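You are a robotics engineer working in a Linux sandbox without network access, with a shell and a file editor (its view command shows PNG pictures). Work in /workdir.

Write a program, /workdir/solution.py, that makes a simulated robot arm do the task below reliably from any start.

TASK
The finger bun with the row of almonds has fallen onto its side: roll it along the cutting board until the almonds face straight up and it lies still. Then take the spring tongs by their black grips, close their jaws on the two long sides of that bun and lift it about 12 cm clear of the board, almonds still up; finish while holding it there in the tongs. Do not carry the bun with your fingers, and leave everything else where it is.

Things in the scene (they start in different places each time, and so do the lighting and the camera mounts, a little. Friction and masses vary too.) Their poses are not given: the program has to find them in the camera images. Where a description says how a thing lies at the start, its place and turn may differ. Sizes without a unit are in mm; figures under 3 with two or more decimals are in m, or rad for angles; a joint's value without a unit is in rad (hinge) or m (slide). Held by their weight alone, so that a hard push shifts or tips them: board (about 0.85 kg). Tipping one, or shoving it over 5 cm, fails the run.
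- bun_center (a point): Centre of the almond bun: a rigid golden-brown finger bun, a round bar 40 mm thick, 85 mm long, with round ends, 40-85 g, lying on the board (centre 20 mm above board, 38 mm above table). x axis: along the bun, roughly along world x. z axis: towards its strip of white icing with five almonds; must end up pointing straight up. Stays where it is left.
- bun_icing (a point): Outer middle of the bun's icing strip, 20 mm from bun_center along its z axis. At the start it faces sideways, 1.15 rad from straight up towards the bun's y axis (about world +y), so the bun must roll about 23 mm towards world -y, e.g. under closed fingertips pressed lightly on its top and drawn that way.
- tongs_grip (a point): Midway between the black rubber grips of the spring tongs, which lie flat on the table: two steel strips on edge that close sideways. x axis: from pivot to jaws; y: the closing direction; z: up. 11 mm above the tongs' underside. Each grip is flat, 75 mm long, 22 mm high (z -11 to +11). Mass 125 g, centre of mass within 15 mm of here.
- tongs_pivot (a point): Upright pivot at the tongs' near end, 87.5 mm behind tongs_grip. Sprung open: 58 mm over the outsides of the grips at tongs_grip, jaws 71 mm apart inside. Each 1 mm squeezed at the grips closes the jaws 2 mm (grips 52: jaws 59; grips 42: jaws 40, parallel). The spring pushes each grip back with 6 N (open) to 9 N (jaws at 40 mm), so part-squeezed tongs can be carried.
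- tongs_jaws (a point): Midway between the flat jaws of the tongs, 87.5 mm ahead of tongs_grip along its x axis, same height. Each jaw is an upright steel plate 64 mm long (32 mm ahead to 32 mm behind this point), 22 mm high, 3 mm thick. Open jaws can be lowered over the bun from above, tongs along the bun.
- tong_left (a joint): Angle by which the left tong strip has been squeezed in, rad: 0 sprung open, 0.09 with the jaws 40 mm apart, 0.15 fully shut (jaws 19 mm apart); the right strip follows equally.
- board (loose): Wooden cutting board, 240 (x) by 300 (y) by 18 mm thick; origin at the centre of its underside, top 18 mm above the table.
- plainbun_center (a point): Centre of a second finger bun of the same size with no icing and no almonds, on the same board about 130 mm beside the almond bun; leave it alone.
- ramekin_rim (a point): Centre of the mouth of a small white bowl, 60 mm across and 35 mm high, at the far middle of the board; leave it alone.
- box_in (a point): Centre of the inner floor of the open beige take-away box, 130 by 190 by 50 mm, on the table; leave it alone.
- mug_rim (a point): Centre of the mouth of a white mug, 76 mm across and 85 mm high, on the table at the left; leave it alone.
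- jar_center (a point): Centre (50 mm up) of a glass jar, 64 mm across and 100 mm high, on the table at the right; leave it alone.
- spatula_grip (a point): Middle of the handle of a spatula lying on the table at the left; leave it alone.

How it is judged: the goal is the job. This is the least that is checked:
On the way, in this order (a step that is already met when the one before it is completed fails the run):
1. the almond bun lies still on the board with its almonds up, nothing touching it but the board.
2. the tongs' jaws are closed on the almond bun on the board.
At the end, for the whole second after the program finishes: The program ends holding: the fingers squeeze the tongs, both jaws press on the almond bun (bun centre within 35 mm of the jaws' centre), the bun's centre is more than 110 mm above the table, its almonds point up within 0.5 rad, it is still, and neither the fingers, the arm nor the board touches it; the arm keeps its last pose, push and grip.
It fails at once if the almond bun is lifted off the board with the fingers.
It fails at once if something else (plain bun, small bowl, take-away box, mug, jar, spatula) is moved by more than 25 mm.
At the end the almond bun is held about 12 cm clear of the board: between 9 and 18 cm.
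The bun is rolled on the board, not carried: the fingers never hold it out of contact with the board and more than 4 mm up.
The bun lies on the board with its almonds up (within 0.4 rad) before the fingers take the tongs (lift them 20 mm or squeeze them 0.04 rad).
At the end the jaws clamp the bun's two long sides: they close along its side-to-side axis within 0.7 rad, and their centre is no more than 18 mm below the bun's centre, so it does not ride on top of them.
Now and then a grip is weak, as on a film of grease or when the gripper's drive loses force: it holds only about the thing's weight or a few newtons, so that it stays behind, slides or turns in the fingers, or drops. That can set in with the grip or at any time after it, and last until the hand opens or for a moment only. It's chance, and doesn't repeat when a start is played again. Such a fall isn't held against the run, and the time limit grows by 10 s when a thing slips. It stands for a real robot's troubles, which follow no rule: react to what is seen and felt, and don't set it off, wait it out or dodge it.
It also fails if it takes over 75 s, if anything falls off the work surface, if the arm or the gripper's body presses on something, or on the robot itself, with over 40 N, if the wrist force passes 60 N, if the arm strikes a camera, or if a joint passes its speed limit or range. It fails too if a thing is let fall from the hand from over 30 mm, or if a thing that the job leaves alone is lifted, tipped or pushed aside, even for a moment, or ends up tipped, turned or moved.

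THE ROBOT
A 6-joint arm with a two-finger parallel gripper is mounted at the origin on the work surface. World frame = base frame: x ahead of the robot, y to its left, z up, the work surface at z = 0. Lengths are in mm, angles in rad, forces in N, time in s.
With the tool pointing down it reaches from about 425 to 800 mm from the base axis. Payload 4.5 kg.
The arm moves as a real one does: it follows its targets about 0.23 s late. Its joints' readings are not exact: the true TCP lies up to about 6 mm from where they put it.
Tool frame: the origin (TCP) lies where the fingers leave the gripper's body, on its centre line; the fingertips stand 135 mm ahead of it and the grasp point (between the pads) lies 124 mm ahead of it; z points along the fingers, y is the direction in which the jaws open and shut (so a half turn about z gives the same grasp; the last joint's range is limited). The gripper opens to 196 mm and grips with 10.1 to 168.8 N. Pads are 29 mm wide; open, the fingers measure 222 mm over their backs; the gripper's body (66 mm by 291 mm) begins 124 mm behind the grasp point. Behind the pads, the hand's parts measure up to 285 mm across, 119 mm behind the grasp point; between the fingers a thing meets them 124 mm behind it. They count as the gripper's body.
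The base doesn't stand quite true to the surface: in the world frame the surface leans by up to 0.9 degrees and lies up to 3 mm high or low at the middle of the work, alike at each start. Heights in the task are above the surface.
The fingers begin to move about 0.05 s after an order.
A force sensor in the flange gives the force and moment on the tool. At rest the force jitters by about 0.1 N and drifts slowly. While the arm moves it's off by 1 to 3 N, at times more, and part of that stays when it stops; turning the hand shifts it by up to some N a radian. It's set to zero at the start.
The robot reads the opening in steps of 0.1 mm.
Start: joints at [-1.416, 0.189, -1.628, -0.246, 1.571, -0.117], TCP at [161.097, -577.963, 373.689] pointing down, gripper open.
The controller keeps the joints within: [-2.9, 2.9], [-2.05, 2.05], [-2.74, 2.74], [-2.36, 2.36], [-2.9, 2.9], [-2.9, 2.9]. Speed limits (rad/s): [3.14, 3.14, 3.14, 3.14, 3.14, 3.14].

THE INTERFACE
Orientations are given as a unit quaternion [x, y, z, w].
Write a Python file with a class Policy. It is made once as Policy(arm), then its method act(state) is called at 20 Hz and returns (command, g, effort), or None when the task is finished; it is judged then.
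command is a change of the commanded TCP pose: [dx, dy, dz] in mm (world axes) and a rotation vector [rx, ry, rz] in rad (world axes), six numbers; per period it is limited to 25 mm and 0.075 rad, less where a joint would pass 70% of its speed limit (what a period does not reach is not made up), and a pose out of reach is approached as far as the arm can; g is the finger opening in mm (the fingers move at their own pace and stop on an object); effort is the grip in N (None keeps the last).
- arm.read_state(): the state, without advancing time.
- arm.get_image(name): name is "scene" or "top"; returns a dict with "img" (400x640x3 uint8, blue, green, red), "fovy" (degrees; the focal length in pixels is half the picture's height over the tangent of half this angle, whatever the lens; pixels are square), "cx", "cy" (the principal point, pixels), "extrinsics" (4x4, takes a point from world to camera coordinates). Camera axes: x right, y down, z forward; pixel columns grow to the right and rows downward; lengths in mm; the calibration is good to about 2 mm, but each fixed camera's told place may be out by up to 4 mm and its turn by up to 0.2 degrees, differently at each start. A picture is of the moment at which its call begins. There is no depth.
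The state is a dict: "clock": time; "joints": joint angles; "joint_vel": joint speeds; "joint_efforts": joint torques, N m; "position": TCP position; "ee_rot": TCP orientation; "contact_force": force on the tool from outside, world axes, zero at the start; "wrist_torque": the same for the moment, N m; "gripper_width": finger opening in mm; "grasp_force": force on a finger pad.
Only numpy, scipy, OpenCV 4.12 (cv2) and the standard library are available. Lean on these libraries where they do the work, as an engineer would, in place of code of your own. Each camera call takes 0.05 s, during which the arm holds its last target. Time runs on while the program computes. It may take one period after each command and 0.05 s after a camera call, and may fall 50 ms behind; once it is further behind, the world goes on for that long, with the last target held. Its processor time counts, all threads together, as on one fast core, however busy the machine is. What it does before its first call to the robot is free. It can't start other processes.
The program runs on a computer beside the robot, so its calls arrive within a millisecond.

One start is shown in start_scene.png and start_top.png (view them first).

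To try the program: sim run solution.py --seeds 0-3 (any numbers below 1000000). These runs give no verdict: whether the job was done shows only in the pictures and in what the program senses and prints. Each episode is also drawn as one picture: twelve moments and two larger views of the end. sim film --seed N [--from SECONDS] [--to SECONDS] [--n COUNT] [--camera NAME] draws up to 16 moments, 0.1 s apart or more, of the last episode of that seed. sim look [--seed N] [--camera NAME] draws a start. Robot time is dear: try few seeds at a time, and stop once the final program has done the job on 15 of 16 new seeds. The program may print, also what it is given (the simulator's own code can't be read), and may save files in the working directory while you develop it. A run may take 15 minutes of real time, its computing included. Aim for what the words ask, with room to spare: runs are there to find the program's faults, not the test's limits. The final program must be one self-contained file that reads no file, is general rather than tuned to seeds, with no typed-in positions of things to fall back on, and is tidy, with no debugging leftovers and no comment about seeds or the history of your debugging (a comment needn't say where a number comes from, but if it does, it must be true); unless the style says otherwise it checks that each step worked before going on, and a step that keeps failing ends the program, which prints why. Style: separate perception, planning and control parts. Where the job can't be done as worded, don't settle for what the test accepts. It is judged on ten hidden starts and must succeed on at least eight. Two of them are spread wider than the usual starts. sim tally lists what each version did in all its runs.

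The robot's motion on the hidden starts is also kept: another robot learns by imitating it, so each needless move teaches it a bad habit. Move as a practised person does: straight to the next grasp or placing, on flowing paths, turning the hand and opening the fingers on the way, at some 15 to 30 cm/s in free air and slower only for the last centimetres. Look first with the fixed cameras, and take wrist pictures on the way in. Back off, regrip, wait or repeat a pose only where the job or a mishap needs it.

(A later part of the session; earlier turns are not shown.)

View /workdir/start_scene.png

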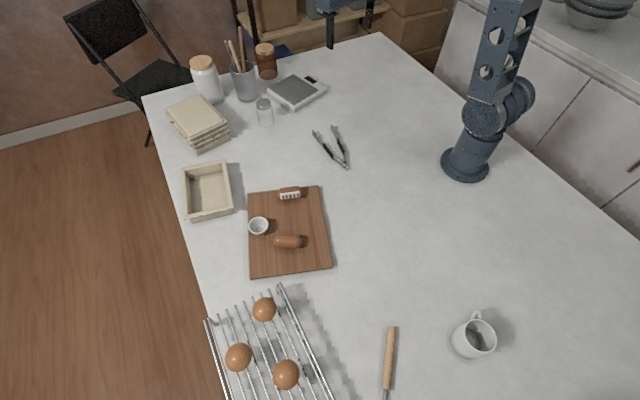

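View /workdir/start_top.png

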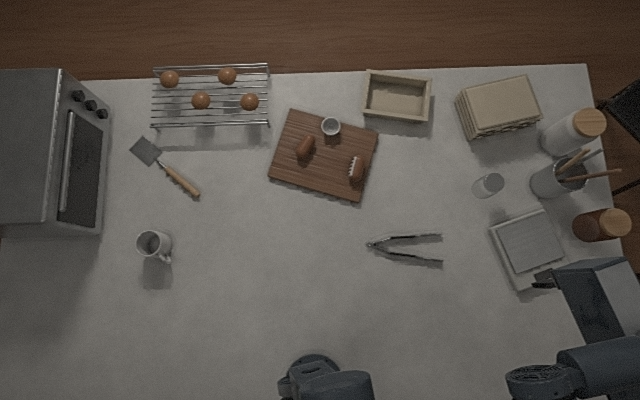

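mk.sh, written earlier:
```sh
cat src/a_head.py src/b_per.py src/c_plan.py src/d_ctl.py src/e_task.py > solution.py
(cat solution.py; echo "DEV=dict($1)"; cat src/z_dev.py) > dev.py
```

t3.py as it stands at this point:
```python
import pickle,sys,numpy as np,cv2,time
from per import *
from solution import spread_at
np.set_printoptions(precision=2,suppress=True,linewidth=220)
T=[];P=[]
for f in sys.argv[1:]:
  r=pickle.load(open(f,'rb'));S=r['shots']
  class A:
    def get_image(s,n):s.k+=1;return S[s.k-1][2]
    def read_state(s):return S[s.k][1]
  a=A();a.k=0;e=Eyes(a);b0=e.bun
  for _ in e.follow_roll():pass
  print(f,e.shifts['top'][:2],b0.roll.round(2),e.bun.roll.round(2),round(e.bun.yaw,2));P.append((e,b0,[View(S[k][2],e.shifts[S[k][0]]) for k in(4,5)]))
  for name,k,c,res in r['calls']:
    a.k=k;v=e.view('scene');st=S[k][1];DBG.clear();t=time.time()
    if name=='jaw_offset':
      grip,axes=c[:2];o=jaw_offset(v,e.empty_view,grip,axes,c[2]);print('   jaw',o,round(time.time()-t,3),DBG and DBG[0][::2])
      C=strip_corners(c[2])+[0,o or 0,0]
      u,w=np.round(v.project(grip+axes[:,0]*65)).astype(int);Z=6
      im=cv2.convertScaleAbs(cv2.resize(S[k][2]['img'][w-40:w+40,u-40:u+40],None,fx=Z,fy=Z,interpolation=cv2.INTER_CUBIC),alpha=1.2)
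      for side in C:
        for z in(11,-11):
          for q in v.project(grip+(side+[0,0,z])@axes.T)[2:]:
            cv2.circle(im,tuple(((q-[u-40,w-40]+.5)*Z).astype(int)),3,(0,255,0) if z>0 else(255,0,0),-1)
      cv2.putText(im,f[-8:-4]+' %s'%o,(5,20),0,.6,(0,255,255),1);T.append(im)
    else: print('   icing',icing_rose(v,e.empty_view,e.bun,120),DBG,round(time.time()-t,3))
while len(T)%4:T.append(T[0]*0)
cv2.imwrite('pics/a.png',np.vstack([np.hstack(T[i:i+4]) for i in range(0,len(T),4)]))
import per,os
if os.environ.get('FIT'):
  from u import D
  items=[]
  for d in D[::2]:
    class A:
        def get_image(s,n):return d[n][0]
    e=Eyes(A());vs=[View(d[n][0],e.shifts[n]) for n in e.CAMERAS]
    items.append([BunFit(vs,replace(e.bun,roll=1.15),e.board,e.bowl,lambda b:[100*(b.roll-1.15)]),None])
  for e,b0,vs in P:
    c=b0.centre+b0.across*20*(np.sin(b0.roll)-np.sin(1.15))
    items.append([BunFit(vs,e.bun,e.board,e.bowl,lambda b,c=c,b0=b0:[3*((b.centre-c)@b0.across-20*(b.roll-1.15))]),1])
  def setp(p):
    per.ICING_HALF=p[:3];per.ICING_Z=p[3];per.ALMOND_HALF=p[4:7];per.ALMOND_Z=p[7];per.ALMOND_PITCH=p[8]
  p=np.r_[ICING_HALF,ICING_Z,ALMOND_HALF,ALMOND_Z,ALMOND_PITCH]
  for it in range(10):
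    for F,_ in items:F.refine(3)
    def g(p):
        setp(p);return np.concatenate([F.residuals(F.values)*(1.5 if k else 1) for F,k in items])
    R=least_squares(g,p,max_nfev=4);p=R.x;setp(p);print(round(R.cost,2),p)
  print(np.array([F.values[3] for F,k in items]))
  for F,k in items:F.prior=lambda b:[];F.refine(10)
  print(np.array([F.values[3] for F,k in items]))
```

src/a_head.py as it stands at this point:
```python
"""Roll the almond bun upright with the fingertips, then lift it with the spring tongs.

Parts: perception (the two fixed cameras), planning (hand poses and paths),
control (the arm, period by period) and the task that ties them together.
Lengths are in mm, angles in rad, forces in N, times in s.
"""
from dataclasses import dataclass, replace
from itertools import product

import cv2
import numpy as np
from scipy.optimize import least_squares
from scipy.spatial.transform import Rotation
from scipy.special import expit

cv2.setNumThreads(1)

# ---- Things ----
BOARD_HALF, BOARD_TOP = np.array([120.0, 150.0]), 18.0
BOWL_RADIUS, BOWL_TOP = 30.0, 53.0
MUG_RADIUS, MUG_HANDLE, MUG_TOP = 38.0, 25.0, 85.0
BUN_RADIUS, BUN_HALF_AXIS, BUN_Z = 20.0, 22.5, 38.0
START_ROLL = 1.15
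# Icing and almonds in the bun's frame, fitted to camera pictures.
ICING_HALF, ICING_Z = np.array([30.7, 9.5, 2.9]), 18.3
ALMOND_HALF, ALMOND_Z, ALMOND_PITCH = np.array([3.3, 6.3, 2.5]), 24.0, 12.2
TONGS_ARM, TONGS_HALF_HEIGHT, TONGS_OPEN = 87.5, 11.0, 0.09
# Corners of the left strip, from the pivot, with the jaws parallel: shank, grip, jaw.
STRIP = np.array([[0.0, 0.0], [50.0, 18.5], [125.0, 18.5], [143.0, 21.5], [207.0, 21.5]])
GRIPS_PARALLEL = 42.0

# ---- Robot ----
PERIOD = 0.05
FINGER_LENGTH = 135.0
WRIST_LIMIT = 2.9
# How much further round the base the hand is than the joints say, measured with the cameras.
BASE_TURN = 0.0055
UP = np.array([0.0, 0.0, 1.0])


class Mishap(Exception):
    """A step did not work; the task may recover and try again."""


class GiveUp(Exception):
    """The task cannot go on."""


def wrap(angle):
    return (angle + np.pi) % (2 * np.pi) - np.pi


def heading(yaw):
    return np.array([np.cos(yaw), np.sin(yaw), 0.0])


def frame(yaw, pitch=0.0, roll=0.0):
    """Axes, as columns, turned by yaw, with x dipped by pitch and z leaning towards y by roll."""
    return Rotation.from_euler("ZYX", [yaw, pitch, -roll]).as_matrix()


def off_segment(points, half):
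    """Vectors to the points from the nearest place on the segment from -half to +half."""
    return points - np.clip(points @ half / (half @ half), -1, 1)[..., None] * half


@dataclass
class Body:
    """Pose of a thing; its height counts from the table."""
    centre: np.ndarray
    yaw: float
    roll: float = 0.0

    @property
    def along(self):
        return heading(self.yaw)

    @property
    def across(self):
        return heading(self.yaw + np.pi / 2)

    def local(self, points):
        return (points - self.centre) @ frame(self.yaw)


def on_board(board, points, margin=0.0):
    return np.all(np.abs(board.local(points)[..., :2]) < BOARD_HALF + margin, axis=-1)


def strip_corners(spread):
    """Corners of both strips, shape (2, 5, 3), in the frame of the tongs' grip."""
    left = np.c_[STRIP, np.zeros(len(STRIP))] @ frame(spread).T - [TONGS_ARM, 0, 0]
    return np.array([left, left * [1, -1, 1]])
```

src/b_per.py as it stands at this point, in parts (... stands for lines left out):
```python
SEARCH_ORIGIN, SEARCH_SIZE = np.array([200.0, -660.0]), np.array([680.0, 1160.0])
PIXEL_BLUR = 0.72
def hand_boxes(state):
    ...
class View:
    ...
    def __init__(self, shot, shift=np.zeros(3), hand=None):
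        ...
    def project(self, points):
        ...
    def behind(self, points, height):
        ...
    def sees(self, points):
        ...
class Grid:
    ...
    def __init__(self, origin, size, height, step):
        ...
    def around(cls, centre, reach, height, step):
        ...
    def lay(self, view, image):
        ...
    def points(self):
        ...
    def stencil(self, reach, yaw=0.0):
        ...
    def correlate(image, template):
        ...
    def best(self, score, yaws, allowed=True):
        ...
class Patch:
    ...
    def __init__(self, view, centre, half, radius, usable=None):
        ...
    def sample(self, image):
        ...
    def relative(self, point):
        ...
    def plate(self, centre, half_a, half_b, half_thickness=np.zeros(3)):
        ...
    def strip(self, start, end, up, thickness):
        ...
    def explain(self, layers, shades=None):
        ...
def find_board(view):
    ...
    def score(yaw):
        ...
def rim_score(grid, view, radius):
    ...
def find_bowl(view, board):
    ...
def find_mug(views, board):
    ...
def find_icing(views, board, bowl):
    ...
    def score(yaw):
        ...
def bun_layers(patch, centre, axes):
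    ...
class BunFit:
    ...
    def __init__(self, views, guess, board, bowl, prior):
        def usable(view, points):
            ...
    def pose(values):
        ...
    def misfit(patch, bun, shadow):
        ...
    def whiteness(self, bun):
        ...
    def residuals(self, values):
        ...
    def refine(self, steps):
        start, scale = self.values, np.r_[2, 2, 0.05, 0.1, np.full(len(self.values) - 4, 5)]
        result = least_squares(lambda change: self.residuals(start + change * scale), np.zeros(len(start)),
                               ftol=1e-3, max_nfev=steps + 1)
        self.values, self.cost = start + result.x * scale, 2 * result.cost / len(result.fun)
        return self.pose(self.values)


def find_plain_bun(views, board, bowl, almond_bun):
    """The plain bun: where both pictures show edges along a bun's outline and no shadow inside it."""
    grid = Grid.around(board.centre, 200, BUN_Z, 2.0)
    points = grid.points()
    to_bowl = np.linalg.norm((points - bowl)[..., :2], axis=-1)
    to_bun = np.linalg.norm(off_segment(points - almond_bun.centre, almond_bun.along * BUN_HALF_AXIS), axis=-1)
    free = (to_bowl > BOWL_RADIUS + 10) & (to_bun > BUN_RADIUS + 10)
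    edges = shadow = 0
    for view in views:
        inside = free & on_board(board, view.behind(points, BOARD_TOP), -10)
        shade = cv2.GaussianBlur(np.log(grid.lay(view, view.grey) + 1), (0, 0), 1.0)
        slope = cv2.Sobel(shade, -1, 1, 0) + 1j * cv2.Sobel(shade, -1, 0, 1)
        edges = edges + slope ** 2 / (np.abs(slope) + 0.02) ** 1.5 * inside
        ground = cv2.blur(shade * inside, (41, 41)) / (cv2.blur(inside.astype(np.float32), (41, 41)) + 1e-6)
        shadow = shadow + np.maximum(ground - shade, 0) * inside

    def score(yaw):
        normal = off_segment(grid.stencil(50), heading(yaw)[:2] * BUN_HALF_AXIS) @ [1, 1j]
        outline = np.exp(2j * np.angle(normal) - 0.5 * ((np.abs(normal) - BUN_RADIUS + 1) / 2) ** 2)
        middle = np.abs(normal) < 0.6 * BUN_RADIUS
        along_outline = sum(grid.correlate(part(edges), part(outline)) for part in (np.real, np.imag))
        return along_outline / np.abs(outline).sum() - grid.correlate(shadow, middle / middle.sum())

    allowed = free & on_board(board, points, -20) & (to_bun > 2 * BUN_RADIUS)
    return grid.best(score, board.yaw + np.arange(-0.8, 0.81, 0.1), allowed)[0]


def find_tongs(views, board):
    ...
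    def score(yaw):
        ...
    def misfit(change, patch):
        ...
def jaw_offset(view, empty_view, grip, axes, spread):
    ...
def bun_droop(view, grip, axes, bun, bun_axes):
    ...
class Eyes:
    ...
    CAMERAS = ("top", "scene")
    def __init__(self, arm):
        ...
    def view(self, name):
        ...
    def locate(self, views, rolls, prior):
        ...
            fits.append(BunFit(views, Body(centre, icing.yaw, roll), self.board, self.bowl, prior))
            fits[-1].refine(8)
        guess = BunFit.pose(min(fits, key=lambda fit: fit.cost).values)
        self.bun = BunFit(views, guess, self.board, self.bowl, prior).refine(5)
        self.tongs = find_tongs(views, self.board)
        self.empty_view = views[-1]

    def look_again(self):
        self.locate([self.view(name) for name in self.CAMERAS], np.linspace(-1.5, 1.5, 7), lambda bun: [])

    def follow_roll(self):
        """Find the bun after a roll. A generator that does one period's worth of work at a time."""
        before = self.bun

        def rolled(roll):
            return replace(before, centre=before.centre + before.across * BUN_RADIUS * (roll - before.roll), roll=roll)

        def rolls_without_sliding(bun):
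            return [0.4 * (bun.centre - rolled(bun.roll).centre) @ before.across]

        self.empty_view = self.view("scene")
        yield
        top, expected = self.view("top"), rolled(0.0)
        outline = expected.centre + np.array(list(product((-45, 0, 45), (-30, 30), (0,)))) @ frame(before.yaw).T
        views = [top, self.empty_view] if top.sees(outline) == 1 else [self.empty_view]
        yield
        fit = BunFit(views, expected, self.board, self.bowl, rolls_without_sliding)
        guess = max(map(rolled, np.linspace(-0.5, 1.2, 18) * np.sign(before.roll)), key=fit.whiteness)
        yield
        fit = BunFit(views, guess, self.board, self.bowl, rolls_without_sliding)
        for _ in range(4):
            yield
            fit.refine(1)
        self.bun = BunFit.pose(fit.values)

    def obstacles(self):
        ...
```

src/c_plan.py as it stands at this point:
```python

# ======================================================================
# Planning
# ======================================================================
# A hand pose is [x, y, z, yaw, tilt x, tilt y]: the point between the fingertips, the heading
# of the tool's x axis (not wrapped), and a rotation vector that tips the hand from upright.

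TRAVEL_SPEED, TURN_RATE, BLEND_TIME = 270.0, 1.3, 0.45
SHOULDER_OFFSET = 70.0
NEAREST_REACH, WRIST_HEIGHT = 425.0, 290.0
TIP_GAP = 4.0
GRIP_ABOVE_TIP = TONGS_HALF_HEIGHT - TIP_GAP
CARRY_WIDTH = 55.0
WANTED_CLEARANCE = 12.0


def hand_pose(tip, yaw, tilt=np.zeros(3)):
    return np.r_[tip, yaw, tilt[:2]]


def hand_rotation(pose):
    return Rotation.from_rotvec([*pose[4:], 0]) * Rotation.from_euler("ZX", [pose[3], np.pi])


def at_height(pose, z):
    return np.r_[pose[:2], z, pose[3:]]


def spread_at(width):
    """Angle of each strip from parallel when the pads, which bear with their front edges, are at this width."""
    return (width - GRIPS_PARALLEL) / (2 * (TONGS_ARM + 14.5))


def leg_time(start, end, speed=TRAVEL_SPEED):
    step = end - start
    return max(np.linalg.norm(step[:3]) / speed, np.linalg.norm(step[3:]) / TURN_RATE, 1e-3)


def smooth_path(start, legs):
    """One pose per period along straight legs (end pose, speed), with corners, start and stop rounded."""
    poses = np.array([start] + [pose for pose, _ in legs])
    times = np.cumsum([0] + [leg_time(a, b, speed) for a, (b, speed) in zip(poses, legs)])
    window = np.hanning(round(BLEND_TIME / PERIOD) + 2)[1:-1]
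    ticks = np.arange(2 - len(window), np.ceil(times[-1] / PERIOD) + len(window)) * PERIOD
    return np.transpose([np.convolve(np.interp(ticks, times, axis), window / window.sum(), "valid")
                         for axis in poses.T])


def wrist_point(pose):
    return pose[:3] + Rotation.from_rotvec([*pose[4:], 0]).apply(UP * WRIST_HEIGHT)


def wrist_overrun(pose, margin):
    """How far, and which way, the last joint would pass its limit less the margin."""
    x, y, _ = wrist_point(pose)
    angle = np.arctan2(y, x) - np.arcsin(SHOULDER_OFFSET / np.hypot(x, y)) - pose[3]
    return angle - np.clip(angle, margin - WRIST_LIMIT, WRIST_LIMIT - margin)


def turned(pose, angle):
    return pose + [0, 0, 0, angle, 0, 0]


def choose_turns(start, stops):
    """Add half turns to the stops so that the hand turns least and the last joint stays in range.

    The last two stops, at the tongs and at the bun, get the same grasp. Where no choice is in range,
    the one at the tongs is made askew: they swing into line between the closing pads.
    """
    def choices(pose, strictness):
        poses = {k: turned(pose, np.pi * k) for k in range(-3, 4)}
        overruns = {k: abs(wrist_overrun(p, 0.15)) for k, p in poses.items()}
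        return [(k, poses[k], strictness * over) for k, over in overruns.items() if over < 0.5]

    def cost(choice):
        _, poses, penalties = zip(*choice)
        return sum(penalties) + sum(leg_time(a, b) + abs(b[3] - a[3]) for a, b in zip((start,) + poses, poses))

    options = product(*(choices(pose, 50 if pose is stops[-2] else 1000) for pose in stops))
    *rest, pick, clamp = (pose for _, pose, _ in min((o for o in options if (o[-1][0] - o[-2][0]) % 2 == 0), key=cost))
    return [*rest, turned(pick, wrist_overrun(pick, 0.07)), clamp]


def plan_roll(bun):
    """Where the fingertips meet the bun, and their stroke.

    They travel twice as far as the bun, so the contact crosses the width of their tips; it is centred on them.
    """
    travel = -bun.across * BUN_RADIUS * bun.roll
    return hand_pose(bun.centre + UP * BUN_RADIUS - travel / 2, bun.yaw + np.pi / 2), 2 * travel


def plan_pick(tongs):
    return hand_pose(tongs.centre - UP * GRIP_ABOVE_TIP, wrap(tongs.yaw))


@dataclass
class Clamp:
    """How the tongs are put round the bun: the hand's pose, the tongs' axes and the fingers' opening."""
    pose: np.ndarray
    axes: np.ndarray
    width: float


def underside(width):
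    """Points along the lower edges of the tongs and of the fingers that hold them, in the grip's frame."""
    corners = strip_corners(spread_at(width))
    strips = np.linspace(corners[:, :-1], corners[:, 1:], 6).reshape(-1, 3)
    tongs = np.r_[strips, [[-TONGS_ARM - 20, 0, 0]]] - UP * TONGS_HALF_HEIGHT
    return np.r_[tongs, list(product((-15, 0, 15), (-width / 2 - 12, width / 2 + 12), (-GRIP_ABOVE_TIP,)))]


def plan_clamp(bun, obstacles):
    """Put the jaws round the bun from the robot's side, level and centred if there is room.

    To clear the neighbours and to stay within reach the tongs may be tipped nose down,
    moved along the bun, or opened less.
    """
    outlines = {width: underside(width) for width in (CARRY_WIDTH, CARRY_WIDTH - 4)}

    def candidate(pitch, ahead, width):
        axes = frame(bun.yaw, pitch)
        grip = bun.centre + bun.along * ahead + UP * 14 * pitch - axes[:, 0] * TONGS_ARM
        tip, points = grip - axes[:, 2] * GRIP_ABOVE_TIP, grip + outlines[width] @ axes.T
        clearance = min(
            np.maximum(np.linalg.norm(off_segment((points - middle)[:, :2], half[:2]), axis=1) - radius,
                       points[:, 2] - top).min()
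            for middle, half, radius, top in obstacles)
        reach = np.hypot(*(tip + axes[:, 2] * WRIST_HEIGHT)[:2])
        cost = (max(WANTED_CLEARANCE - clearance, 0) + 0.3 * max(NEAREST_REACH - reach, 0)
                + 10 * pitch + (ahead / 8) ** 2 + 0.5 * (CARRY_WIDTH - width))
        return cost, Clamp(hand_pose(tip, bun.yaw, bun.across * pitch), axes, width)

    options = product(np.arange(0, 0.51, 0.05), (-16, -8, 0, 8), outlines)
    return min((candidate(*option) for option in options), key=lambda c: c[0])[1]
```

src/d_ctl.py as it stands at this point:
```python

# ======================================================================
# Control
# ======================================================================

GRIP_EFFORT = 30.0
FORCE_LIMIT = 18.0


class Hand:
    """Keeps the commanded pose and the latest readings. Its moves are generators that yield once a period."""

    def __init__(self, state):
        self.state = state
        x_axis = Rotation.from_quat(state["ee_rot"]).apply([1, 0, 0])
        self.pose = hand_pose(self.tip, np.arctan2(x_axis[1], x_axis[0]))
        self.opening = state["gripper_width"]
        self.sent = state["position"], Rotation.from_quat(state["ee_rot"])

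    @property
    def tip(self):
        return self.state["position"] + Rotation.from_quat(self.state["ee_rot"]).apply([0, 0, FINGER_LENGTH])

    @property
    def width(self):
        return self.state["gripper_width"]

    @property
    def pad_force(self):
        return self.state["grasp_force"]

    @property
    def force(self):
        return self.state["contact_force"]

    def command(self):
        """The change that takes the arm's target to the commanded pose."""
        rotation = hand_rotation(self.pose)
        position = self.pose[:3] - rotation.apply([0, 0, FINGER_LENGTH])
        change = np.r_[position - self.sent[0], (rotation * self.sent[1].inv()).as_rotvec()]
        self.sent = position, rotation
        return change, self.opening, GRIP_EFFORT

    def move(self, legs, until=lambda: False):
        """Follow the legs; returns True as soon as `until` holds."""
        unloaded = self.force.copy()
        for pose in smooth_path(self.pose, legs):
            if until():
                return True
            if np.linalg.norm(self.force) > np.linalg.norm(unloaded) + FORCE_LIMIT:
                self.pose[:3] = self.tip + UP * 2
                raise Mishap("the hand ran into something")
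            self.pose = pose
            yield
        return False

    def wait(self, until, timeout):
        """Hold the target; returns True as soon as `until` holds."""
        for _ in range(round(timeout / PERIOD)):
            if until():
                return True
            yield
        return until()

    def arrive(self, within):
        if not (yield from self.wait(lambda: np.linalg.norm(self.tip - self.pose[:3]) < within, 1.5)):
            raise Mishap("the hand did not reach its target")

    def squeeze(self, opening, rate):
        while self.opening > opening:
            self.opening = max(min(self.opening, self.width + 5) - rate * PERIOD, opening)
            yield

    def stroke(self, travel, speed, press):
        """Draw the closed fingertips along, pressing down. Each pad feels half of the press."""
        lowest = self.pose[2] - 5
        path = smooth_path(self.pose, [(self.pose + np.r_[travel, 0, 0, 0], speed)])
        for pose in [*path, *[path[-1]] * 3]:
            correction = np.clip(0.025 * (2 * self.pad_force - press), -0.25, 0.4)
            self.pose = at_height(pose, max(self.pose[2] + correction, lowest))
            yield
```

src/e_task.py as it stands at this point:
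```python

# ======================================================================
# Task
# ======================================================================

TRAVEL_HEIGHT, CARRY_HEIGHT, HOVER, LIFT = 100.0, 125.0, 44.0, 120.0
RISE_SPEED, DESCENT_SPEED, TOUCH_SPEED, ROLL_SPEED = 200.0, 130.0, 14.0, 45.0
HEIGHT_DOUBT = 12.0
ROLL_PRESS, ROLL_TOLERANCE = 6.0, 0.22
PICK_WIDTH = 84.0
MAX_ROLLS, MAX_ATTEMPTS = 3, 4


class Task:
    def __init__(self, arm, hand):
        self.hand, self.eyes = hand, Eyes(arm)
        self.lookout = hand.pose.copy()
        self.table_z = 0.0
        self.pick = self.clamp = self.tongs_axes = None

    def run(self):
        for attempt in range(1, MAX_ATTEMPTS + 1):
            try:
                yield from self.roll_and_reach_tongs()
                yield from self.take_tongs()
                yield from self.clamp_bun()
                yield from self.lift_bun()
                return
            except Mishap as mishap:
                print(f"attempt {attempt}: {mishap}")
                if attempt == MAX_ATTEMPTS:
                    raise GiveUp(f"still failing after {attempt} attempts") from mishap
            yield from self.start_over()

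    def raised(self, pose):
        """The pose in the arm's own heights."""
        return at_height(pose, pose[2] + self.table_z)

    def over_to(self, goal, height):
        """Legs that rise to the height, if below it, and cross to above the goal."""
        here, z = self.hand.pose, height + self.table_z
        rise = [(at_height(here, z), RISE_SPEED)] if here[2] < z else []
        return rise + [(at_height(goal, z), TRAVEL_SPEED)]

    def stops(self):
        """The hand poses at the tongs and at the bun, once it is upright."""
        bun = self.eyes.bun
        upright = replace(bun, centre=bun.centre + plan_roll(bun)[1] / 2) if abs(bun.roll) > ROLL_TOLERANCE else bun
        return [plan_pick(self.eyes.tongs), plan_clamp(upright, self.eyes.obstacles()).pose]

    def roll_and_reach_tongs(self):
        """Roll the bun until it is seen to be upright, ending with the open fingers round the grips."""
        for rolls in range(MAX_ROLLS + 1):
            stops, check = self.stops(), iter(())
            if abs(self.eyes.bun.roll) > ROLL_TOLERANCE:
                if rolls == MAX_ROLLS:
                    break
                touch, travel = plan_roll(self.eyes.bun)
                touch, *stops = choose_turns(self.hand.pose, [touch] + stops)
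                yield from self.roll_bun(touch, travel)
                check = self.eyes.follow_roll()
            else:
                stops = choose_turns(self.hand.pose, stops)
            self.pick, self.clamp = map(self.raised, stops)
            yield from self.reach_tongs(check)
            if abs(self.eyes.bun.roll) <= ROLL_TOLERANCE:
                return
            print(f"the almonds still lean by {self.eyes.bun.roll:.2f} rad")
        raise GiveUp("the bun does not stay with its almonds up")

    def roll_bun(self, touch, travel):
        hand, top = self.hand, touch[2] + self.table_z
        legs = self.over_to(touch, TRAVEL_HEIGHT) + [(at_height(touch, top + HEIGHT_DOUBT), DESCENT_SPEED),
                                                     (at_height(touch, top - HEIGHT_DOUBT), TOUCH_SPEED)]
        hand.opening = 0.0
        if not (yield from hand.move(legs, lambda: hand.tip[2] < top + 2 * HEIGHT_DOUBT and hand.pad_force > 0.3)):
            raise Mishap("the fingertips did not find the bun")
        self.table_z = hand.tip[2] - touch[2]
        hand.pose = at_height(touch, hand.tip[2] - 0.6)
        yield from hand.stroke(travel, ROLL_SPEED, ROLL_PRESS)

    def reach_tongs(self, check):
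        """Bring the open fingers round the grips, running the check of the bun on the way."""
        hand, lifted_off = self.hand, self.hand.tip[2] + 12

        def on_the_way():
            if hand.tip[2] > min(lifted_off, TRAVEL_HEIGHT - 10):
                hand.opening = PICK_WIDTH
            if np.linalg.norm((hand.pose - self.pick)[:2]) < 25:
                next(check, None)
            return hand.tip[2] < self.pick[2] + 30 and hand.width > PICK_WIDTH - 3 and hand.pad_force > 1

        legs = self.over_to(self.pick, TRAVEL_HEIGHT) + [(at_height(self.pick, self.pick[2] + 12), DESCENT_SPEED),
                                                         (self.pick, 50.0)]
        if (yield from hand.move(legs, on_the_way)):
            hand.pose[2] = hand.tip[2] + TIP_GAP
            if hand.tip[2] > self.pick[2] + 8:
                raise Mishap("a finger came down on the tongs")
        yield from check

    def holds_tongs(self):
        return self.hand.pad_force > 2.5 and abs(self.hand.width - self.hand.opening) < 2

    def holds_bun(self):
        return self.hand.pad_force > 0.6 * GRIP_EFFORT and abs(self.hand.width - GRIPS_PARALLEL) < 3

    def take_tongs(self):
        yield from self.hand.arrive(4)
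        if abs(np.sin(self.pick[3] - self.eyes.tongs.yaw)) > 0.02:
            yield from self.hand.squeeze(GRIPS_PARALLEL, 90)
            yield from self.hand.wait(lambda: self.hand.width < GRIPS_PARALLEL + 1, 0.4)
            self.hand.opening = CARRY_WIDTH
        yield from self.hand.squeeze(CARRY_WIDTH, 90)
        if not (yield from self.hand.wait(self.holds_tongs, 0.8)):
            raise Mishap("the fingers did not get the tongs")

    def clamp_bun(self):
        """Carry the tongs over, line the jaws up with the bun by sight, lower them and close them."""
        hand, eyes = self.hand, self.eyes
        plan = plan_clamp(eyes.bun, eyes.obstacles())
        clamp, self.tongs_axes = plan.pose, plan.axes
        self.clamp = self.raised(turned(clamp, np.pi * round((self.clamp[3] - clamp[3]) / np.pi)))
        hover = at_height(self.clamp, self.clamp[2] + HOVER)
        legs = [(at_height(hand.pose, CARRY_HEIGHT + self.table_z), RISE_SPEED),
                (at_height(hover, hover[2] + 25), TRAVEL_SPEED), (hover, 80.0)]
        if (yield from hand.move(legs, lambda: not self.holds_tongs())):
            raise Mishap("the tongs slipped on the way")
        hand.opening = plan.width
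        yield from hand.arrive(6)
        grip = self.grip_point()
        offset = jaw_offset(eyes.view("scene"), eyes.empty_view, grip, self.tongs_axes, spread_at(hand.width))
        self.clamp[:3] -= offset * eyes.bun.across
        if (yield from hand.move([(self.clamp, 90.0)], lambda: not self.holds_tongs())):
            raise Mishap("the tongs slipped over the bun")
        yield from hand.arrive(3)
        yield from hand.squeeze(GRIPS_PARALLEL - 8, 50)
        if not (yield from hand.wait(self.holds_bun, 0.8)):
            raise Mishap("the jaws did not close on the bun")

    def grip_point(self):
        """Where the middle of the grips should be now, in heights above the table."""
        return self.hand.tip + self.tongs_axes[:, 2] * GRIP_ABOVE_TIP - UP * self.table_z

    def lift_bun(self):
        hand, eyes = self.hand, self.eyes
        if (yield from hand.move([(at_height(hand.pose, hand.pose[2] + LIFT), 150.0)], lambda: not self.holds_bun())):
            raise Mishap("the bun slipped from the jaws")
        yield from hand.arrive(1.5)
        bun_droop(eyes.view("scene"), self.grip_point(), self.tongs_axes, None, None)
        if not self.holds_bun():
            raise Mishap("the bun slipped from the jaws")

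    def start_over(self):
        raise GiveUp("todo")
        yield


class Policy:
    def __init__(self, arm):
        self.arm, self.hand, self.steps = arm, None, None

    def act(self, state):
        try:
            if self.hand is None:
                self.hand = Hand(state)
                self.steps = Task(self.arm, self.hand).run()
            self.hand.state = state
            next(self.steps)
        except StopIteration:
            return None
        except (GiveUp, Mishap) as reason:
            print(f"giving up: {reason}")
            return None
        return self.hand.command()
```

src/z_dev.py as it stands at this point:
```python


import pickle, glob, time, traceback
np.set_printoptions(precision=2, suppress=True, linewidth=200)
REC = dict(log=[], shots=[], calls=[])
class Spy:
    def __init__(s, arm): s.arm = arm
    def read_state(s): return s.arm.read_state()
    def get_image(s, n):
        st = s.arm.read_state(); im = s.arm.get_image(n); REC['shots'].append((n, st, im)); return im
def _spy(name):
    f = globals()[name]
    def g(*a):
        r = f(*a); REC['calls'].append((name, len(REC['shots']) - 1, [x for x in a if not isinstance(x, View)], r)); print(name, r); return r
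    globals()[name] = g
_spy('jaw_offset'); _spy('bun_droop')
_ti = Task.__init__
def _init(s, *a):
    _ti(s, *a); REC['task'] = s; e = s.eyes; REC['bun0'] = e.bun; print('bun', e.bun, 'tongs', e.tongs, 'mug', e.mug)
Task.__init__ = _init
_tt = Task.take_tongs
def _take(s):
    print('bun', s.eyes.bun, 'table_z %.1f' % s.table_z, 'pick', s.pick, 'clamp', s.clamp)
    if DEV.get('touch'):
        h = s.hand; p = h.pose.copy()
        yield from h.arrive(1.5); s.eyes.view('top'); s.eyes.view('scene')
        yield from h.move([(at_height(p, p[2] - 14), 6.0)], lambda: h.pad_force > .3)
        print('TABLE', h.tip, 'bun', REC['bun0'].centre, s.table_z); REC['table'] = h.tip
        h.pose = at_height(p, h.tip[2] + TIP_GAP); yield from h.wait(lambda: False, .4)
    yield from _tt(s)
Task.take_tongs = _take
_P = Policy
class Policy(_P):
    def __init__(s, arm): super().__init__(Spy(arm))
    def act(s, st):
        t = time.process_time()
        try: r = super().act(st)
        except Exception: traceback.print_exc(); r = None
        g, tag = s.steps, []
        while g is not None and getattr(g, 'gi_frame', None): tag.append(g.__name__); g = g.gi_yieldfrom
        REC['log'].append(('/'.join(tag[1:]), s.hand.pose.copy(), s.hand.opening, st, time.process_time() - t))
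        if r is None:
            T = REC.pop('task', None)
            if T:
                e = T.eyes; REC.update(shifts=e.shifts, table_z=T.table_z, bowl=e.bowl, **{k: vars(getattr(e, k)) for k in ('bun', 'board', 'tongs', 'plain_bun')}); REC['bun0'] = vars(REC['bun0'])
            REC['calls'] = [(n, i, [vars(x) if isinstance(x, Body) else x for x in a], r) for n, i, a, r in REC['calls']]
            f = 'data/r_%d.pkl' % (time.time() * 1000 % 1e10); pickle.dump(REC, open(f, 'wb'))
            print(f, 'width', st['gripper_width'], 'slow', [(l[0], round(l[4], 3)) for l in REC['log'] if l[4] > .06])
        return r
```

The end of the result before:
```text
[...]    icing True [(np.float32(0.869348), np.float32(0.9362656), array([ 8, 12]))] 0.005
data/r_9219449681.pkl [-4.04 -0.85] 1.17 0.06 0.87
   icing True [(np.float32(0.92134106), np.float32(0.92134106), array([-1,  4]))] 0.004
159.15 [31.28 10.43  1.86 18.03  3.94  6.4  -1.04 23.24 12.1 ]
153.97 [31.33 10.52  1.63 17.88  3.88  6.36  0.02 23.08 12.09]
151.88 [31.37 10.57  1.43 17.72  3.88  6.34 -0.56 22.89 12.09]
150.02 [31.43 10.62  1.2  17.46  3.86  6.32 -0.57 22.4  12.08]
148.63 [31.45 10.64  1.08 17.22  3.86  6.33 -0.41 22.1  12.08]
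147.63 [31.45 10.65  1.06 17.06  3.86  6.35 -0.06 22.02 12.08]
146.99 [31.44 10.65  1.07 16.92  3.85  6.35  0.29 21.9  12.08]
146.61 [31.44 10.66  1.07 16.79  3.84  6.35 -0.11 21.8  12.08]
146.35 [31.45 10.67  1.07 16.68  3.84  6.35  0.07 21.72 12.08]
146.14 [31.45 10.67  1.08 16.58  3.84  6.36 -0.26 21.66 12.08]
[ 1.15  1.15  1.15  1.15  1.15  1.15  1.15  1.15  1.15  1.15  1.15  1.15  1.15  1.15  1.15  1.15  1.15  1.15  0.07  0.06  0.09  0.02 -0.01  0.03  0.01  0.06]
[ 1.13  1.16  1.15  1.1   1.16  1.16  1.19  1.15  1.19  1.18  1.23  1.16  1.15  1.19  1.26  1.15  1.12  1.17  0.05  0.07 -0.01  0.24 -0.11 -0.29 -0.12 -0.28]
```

```bash
cd /workdir; python3 - <<'E'
s=open('t3.py').read()
s=s.replace("per.ICING_Z=p[3];","per.ICING_Z=20.3-p[2];per.BUN_Z=38+p[3];").replace("p=np.r_[ICING_HALF,ICING_Z,ALMOND_HALF,ALMOND_Z,ALMOND_PITCH]","p=np.r_[31.4,10.5,1.5,-1,3.8,6.3,1.5,24,12.1];setp(p)").replace("per.ALMOND_HALF=p[4:7]","per.ALMOND_HALF=np.r_[p[4:6],1.5]").replace("range(10)","range(12)")
s+="  print(np.array([F.cost*100 for F,k in items]))\n"
open('t3.py','w').write(s)
E
FIT=1 OMP_NUM_THREADS=1 python3 t3.py data/r_* | tail -8
```

```text
149.05 [  31.25   10.58    1.58   -2.3     3.88    6.48 1081.2    24.24   12.08]
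149.02 [  31.24   10.58    1.61   -2.3     3.89    6.49 4327.43   24.23   12.08]
149.02 [   31.24    10.57     1.62    -2.3      3.89     6.49 25965.7     24.22    12.08]
149.01 [31.24 10.57  1.63 -2.3   3.89  6.49 -0.04 24.22 12.08]
149.01 [ 31.24  10.57   1.63  -2.3    3.89   6.49 -43.46  24.22  12.08]
[ 1.15  1.15  1.15  1.15  1.15  1.15  1.15  1.15  1.15  1.15  1.15  1.15  1.15  1.15  1.15  1.15  1.15  1.15  0.07  0.06  0.08  0.02 -0.01  0.03  0.01  0.06]
[ 1.12  1.15  1.15  1.1   1.15  1.15  1.17  1.15  1.18  1.14  1.22  1.14  1.14  1.18  1.2   1.15  1.12  1.16  0.06  0.06 -0.    0.22 -0.11 -0.28 -0.11 -0.28]
[0.55 0.57 0.46 0.65 0.6  0.34 0.47 0.51 0.78 0.5  0.62 0.44 1.03 0.82 0.39 0.61 0.82 0.28 0.46 0.43 0.76 1.46 0.5  0.38 0.34 0.42]
```

```bash
cd /workdir; python3 - <<'E'
s=open('src/a_head.py').read()
s=s.replace("BOWL_RADIUS, BOWL_TOP = 30.0, 53.0","BOWL_RADIUS, BOWL_TOP = 30.0, 55.3  # the height at which its rim shows in the pictures")
s=s.replace("np.array([30.7, 9.5, 2.9]), 18.3","np.array([31.2, 10.6, 1.6]), 18.7").replace("np.array([3.3, 6.3, 2.5]), 24.0, 12.2","np.array([3.9, 6.5, 1.5]), 24.2, 12.1")
open('src/a_head.py','w').write(s)

s=open('src/b_per.py').read()
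s=s.replace("    DBG.append(scores)\n","").replace("    DBG.append((near, match.max(), np.subtract(cv2.minMaxLoc(match)[3], 30)))\n","").replace("DBG=[]\n","")
s=s.replace("ends = grip + (corners[:, 3:] + [[[-8, 0, 0], [-8, 0, 0]]]) @ axes.T","ends = grip + (strip_corners(spread)[:, 3:] - [8, 0, 0]) @ axes.T").replace("    corners = strip_corners(spread)\n","")
s=s.replace("    scores = np.array([evidence(offset) for offset in offsets])","    scores = np.array([evidence(offset) for offset in offsets])").replace("np.arange(-20.0, 20.1, 1.0)","np.arange(-22.0, 22.1, 1.0)")
a=s.index('    def look_again');b=s.index('        self.empty_view = self.view("scene")')
s=s[:a]+'''    def look_again(self):
        """Find the tongs and the bun after a mishap. If the bun can simply have rolled, that pins its roll down."""
        before, views = self.bun, [self.view(name) for name in self.CAMERAS]
        self.locate(views, np.linspace(-1.5, 1.5, 7), lambda bun: [])
        rolled = BunFit(views, self.bun, self.board, self.bowl, before.sliding).refine(8)
        stayed_in_line = abs(before.local(rolled.centre)[0]) < 8 and abs(rolled.yaw - before.yaw) < 0.15
        if stayed_in_line and abs(rolled.roll - self.bun.roll) < 0.4:
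            self.bun = rolled

    def follow_roll(self):
        """Find the bun after a roll. A generator that does one period's worth of work at a time."""
        before = self.bun
'''+s[b:]
s=s.replace("rolled(0.0)","before.rolled_to(0.0)").replace("rolls_without_sliding","before.sliding").replace("map(rolled,","map(before.rolled_to,")
s=s.replace("np.linspace(-0.5, 1.2, 18) * np.sign(before.roll)","np.linspace(-0.5, 1.5, 17) * np.sign(before.roll)")
s=s.replace('''        fit = BunFit(views, expected, self.board, self.bowl, before.sliding)
''','''        fit = BunFit(views, expected, self.board, self.bowl, before.sliding)
        yield
''')
s=s.replace("before.sliding","rolling_prior(before)")
s=s.replace('''def find_plain_bun''','''def rolling_prior(before):
    """A prior for BunFit: the bun has rolled, not slid, from this pose."""
    return lambda bun: [0.4 * (bun.centre - before.rolled_to(bun.roll).centre) @ before.across]


def find_plain_bun''')
open('src/b_per.py','w').write(s)
s=open('src/a_head.py').read()
s=s.replace('''@ frame(self.yaw)

''','''@ frame(self.yaw)

    def rolled_to(self, roll):
        """Where a bun gets to when it is rolled to this angle."""
        return Body(self.centre + self.across * BUN_RADIUS * (roll - self.roll), self.yaw, roll)

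''').replace("dataclass, replace","dataclass")
open('src/a_head.py','w').write(s)

s=open('src/c_plan.py').read()
s=s.replace('''    The last two stops, at the tongs and at the bun, get the same grasp. Where no choice is in range,
    the one at the tongs is made askew: they swing into line between the closing pads.
''','''    The last two stops, at the tongs and at the bun, get the same grasp. Where no choice is in range,
    both are turned back alike, so that the tongs are held a little askew.
''')
s=s.replace("def choices(pose, strictness):","def choices(pose):").replace("wrist_overrun(p, 0.15)","wrist_overrun(p)").replace("strictness * over","100 * over").replace("choices(pose, 50 if pose is stops[-2] else 1000) for pose in stops)","map(choices, stops)").replace("product(*(map(choices, stops))","product(*map(choices, stops))")
s=s.replace("    return [*rest, turned(pick, wrist_overrun(pick, 0.07)), clamp]","    skew = wrist_overrun(pick) + wrist_overrun(clamp)\n    return [*rest, turned(pick, skew), turned(clamp, skew)]")
s=s.replace("wrist_overrun(pose, margin)","wrist_overrun(pose)").replace("would pass its limit less the margin","would be out of its usable range").replace("np.clip(angle, margin - WRIST_LIMIT, WRIST_LIMIT - margin)","np.clip(angle, -WRIST_RANGE, WRIST_RANGE)")
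s=s.replace("SHOULDER_OFFSET = 70.0","SHOULDER_OFFSET, WRIST_RANGE = 70.0, 2.8")
s=s.replace('''    return (width - GRIPS_PARALLEL) / (2 * (TONGS_ARM + 14.5))
''','''    return (width - GRIPS_PARALLEL) / (2 * TONGS_ARM + PAD_WIDTH)


def opening_for(width, skew):
    """The finger opening that squeezes tongs held askew as far as this width squeezes them when held straight."""
    return width + PAD_WIDTH * max(abs(skew) - spread_at(width), 0)
''')
s=s.replace("travel = -bun.across * BUN_RADIUS * bun.roll","travel = bun.rolled_to(0.0).centre - bun.centre")
s=s.replace('''def spread_at''','''def in_base_frame(pose):
    """The pose with its height counted in the base frame instead of from the table."""
    return at_height(pose, pose[2] + table_height(pose))


def spread_at''')
s+='''
def plan_lookout(pose):
    """A pose beside the given one, further from the board, that leaves the cameras' view free."""
    swing = -0.45
    return turned(hand_pose(530 * heading(np.arctan2(pose[1], pose[0]) + swing) + UP * 200, pose[3]), swing)

'''
open('src/c_plan.py','w').write(s)
s=open('src/a_head.py').read().replace("WRIST_LIMIT = 2.9\n","");open('src/a_head.py','w').write(s)

s=open('src/d_ctl.py').read()
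s=s.replace('''        for pose in [*path, *[path[-1]] * 3]:''','''        for pose in path:''')
s=s.replace('''    def wait(self''','''    def set_down(self, goal, force):
        """Lower to the goal, or until what is held pushes back with this force."""
        unloaded = self.force[2]
        legs = [(at_height(goal, min(goal[2] + 25, self.pose[2])), 80.0), (goal, 35.0)]
        if (yield from self.move(legs, lambda: self.force[2] > unloaded + force)):
            self.pose[2] = self.tip[2]
        yield from self.wait(lambda: False, 0.3)

    def wait(self''')
open('src/d_ctl.py','w').write(s)
E
cat > src/e_task.py <<'E'

# ======================================================================
# Task
# ======================================================================

TRAVEL_HEIGHT, CARRY_HEIGHT, HOVER, LIFT = 100.0, 125.0, 44.0, 120.0
RISE_SPEED, DESCENT_SPEED, TOUCH_SPEED, ROLL_SPEED = 200.0, 130.0, 14.0, 50.0
ROLL_PRESS, ROLL_TOLERANCE = 6.0, 0.22
PICK_WIDTH = 84.0
JAW_TOLERANCE = 12.0
MAX_ROLLS, MAX_ATTEMPTS = 3, 4
LAST_RESTART = 48.0


class Task:
    def __init__(self, arm, hand):
        self.hand, self.eyes = hand, Eyes(arm)
        self.pick = self.clamp = None
        self.skew = 0.0

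    def run(self):
        for attempt in range(1, MAX_ATTEMPTS + 1):
            try:
                yield from self.roll_and_reach_tongs()
                yield from self.take_tongs()
                yield from self.clamp_bun()
                yield from self.lift_bun()
                return
            except Mishap as mishap:
                print(f"attempt {attempt}: {mishap}")
            if attempt < MAX_ATTEMPTS:
                yield from self.start_over()
        raise GiveUp(f"still failing after {MAX_ATTEMPTS} attempts")

    def over_to(self, goal, height):
        """Legs that rise to the height, if below it, and cross to above the goal."""
        above = in_base_frame(at_height(self.hand.pose, height))
        rise = [(above, RISE_SPEED)] if self.hand.pose[2] < above[2] else []
        return rise + [(in_base_frame(at_height(goal, height)), TRAVEL_SPEED)]

    def upright(self):
        return abs(self.eyes.bun.roll) <= ROLL_TOLERANCE

    def holds_tongs(self):
        return self.hand.pad_force > 2.5 and abs(self.hand.width - self.hand.opening) < 2

    def holds_bun(self):
        """The pads bear hard, at about the width that puts the jaws one bun apart."""
        slack = self.hand.width - GRIPS_PARALLEL
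        return self.hand.pad_force > 0.6 * GRIP_EFFORT and -3 < slack < 3 + PAD_WIDTH * abs(self.skew)

    def roll_and_reach_tongs(self):
        """Roll the bun until it is seen to be upright, ending with the open fingers round the grips."""
        eyes = self.eyes
        for _ in range(MAX_ROLLS):
            ready = eyes.bun if self.upright() else eyes.bun.rolled_to(0.0)
            self.clamp = plan_clamp(ready, eyes.obstacles())
            stops, check = [plan_pick(eyes.tongs), self.clamp.pose], iter(())
            if self.upright():
                pick, self.clamp.pose = choose_turns(self.hand.pose, stops)
            else:
                touch, travel = plan_roll(eyes.bun)
                touch, pick, self.clamp.pose = choose_turns(self.hand.pose, [touch] + stops)
                yield from self.roll_bun(in_base_frame(touch), travel)
                check = eyes.follow_roll()
            self.pick, self.skew = in_base_frame(pick), wrap(2 * (pick[3] - eyes.tongs.yaw)) / 2
            yield from self.reach_tongs(check)
            if self.upright():
                return
            print(f"the almonds still lean by {eyes.bun.roll:.2f} rad")
        raise GiveUp("the bun does not stay with its almonds up")

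    def roll_bun(self, touch, travel):
        hand, top = self.hand, touch[2]
        legs = self.over_to(touch, TRAVEL_HEIGHT) + [(at_height(touch, top + 5), DESCENT_SPEED),
                                                     (at_height(touch, top - 9), TOUCH_SPEED)]
        hand.opening = 0.0
        if not (yield from hand.move(legs, lambda: hand.tip[2] < top + 20 and hand.pad_force > 0.3)):
            raise Mishap("the fingertips did not find the bun")
        hand.pose = at_height(touch, hand.tip[2] - 0.6)
        yield from hand.stroke(travel, ROLL_SPEED, ROLL_PRESS)

    def reach_tongs(self, check):
        """Bring the open fingers round the grips, running the check of the bun on the way."""
        hand, pick = self.hand, self.pick

        def touched():
            return hand.tip[2] < pick[2] + 30 and hand.width > PICK_WIDTH - 3 and hand.pad_force > 1

        def on_the_way():
            if hand.tip[2] > TRAVEL_HEIGHT - 20:
                hand.opening = opening_for(PICK_WIDTH, 2 * self.skew)
            if np.linalg.norm((hand.pose - pick)[:2]) < 25:
                next(check, None)
            return touched()

        legs = self.over_to(pick, TRAVEL_HEIGHT) + [(at_height(pick, pick[2] + 10), DESCENT_SPEED), (pick, 60.0)]
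        yield from hand.move(legs, on_the_way)
        yield from hand.wait(lambda: touched() or hand.tip[2] < pick[2] + 4, 1.0)
        if hand.tip[2] > pick[2] + 8:
            hand.pose[2] = hand.tip[2] + TIP_GAP
            raise Mishap("a finger came down on something beside the grips")
        yield from check

    def take_tongs(self):
        yield from self.hand.squeeze(opening_for(CARRY_WIDTH, self.skew), 90)
        if not (yield from self.hand.wait(self.holds_tongs, 0.8)):
            raise Mishap("the fingers did not get the tongs")

    def carry(self, legs, holding, what):
        """Move while feeling that the load is still held."""
        lost = deque(maxlen=3)

        def slipped():
            lost.append(not holding())
            return sum(lost) == lost.maxlen

        if (yield from self.hand.move(legs, slipped)):
            raise Mishap(f"{what} slipped")

    def clamp_bun(self):
        """Carry the tongs over, line the jaws up with the bun by sight, lower them and close them."""
        hand, eyes = self.hand, self.eyes
        turns = np.round((self.clamp.pose[3] - eyes.bun.yaw) / np.pi)
        self.clamp = clamp = plan_clamp(eyes.bun, eyes.obstacles())
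        clamp.pose = in_base_frame(turned(clamp.pose, np.pi * turns + self.skew))
        hover = at_height(clamp.pose, clamp.pose[2] + HOVER)
        yield from self.carry([(in_base_frame(at_height(hand.pose, CARRY_HEIGHT)), RISE_SPEED),
                               (at_height(hover, hover[2] + 25), TRAVEL_SPEED), (hover, 80.0)],
                              self.holds_tongs, "the tongs")
        hand.opening = opening_for(clamp.width, self.skew)
        yield from hand.wait(lambda: abs(hand.width - hand.opening) < 1, 0.3)
        yield from hand.arrive(10)

        grip = hand.tip + clamp.axes[:, 2] * GRIP_ABOVE_TIP - UP * table_height(hand.tip)
        offset = jaw_offset(eyes.view("scene"), eyes.empty_view, grip, clamp.axes, spread_at(clamp.width)) or 0.0
        if abs(offset) > JAW_TOLERANCE:
            raise Mishap("the tongs have turned in the fingers")
        clamp.pose[:3] -= offset * eyes.bun.across
        yield from self.carry([(at_height(clamp.pose, hover[2] - 8), 90.0), (clamp.pose, 90.0)],
                              self.holds_tongs, "the tongs")
        yield from hand.arrive(4)
        yield from hand.squeeze(GRIPS_PARALLEL - 7, 50)
        if not (yield from hand.wait(self.holds_bun, 0.8)):
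            raise Mishap("the jaws did not close on the bun")

    def lift_bun(self):
        hand, eyes = self.hand, self.eyes
        yield from self.carry([(at_height(hand.pose, hand.pose[2] + LIFT), 150.0)], self.holds_bun, "the bun")
        yield from hand.arrive(1.5)
        rose = icing_rose(eyes.view("scene"), eyes.empty_view, eyes.bun, LIFT)
        yield
        if not (yield from hand.wait(self.holds_bun, 0.15)):
            raise Mishap("the bun slipped")
        if rose is not None and not rose:
            late = hand.state["clock"] > LAST_RESTART
            raise (GiveUp if late else Mishap)("the bun has turned or sagged in the tongs")

    def start_over(self):
        """Put down whatever is still held where it came from, move out of the cameras' way and look again."""
        hand = self.hand
        if hand.opening < GRIPS_PARALLEL and hand.opening > 0:
            if self.holds_bun():
                yield from hand.set_down(self.clamp.pose, 5.0)
            hand.opening = opening_for(self.clamp.width, self.skew)
            yield from hand.wait(self.holds_tongs, 0.5)
        if 0 < hand.opening < PICK_WIDTH and hand.pad_force > 0.5:
            if np.linalg.norm((hand.pose - self.pick)[:2]) > 5:
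                yield from hand.move(self.over_to(self.pick, CARRY_HEIGHT))
            yield from hand.set_down(self.pick, 12.0)
        hand.opening = PICK_WIDTH
        yield from hand.wait(lambda: hand.width > PICK_WIDTH - 3, 0.5)
        lookout = plan_lookout(hand.pose if self.pick is None else self.pick)
        yield from hand.move(self.over_to(lookout, CARRY_HEIGHT)[:-1] + [(lookout, TRAVEL_SPEED)])
        yield from hand.arrive(1.5)
        self.eyes.look_again()


class Policy:
    def __init__(self, arm):
        self.arm, self.hand, self.steps = arm, None, None

    def act(self, state):
        try:
            if self.hand is None:
                self.hand = Hand(state)
                self.steps = Task(self.arm, self.hand).run()
            self.hand.state = state
            next(self.steps)
        except StopIteration:
            return None
        except (GiveUp, Mishap) as reason:
            print(f"giving up: {reason}")
            return None
        return self.hand.command()
E
sed -i 's/^from dataclasses/from collections import deque\nfrom dataclasses/' src/a_head.py
python3 - <<'E'
s=open('src/z_dev.py').read()
s=s.replace("_spy('bun_droop')","_spy('icing_rose')").replace("table_z=T.table_z, ","")
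a=s.index("def _take");b=s.index("_P = Policy")
s=s[:a]+'''def _take(s):
    b = s.eyes.bun; print('rolled: %.2f' % b.roll, 'skew %.2f' % s.skew, 'pitch %.2f' % np.hypot(*s.clamp.pose[4:]), 'w', s.clamp.width, 't %.1f' % s.hand.state['clock'])
    yield from _tt(s)
Task.take_tongs = _take
_la = Eyes.look_again
def _look(s):
    _la(s); print('again', s.bun, s.tongs)
Eyes.look_again = _look
'''+s[b:]
s=s.replace("print('bun', e.bun, 'tongs', e.tongs, 'mug', e.mug)","print('bun', e.bun.centre, np.array([e.bun.yaw, e.bun.roll]), 'tongs', e.tongs.centre, round(e.tongs.yaw, 2))")
s=s.replace("        if r is None:","""        if r is not None and DEV.get('drop') and DEV['drop'] in tag and 'carry' in tag:
            REC['n'] = REC.get('n', 0) + 1
            if DEV['at'] <= REC['n'] < DEV['at'] + DEV['n']: r = (r[0], DEV['w'], r[2])
        if r is None:""")
open('src/z_dev.py','w').write(s)
E
sh mk.sh; cat > run.sh <<'E'
sim run dev.py --seeds $1 | grep -v "^[0-9]* run\|printed\|drawn" | sed 's/peaks (forces.*limit)//'
E
sh run.sh 33; sh run.sh 21; sh run.sh 20
```

```text
seed 33: ran (18.38 s, 0.63 s of it while the program computed)
  : {'wrist_N': 11.91, 'joint_speed': 0.33}
    bun [536.49  76.38  38.  ] [-0.27  1.14] tongs [ 381.5 -368.2   11. ] 2.1
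    rolled: 0.02 skew -0.06 pitch 0.00 w 55.0 t 9.3
    jaw_offset -1.0
    icing_rose True
    data/r_9219820446.pkl width 42.12 slow [('roll_and_reach_tongs/roll_bun/move', 0.687)]
seed 21: ran (19.29 s, 0.69 s of it while the program computed)
  : {'wrist_N': 9.56, 'joint_speed': 0.31}
    bun [580.77 268.4   38.  ] [-0.51  1.12] tongs [ 480.99 -392.11   11.  ] 0.56
    rolled: 0.04 skew 0.00 pitch 0.00 w 55.0 t 10.7
    jaw_offset 2.0
    icing_rose True
    data/r_9219838065.pkl width 41.535000000000004 slow [('roll_and_reach_tongs/roll_bun/move', 0.721)]
seed 20: ran (35.76 s, 1.76 s of it while the program computed)
  : {'wrist_N': 10.38, 'joint_speed': 0.57}
    bun [568.54  -1.    38.  ] [0.29 1.19] tongs [ 439.84 -312.44   11.  ] 3.35
    rolled: 0.08 skew 0.00 pitch 0.50 w 51.0 t 8.8
    jaw_offset -2.0
    attempt 1: the jaws did not close on the bun
    again Body(centre=array([574.64, -23.26,  38.  ]), yaw=np.float64(0.2809213406717254), roll=np.float64(0.07391947003089983)) Body(centre=array([ 438.05, -314.11,   11.  ]), yaw=np.float64(3.3397348479993463), roll=0.0)
    rolled: 0.07 skew 0.00 pitch 0.50 w 51.0 t 27.2
    jaw_offset -3.0
    icing_rose True
    data/r_9219870073.pkl width 41.535000000000004 slow [('roll_and_reach_tongs/roll_bun/move', 0.747), ('roll_and_reach_tongs/reach_tongs/move', 1.109)]
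```

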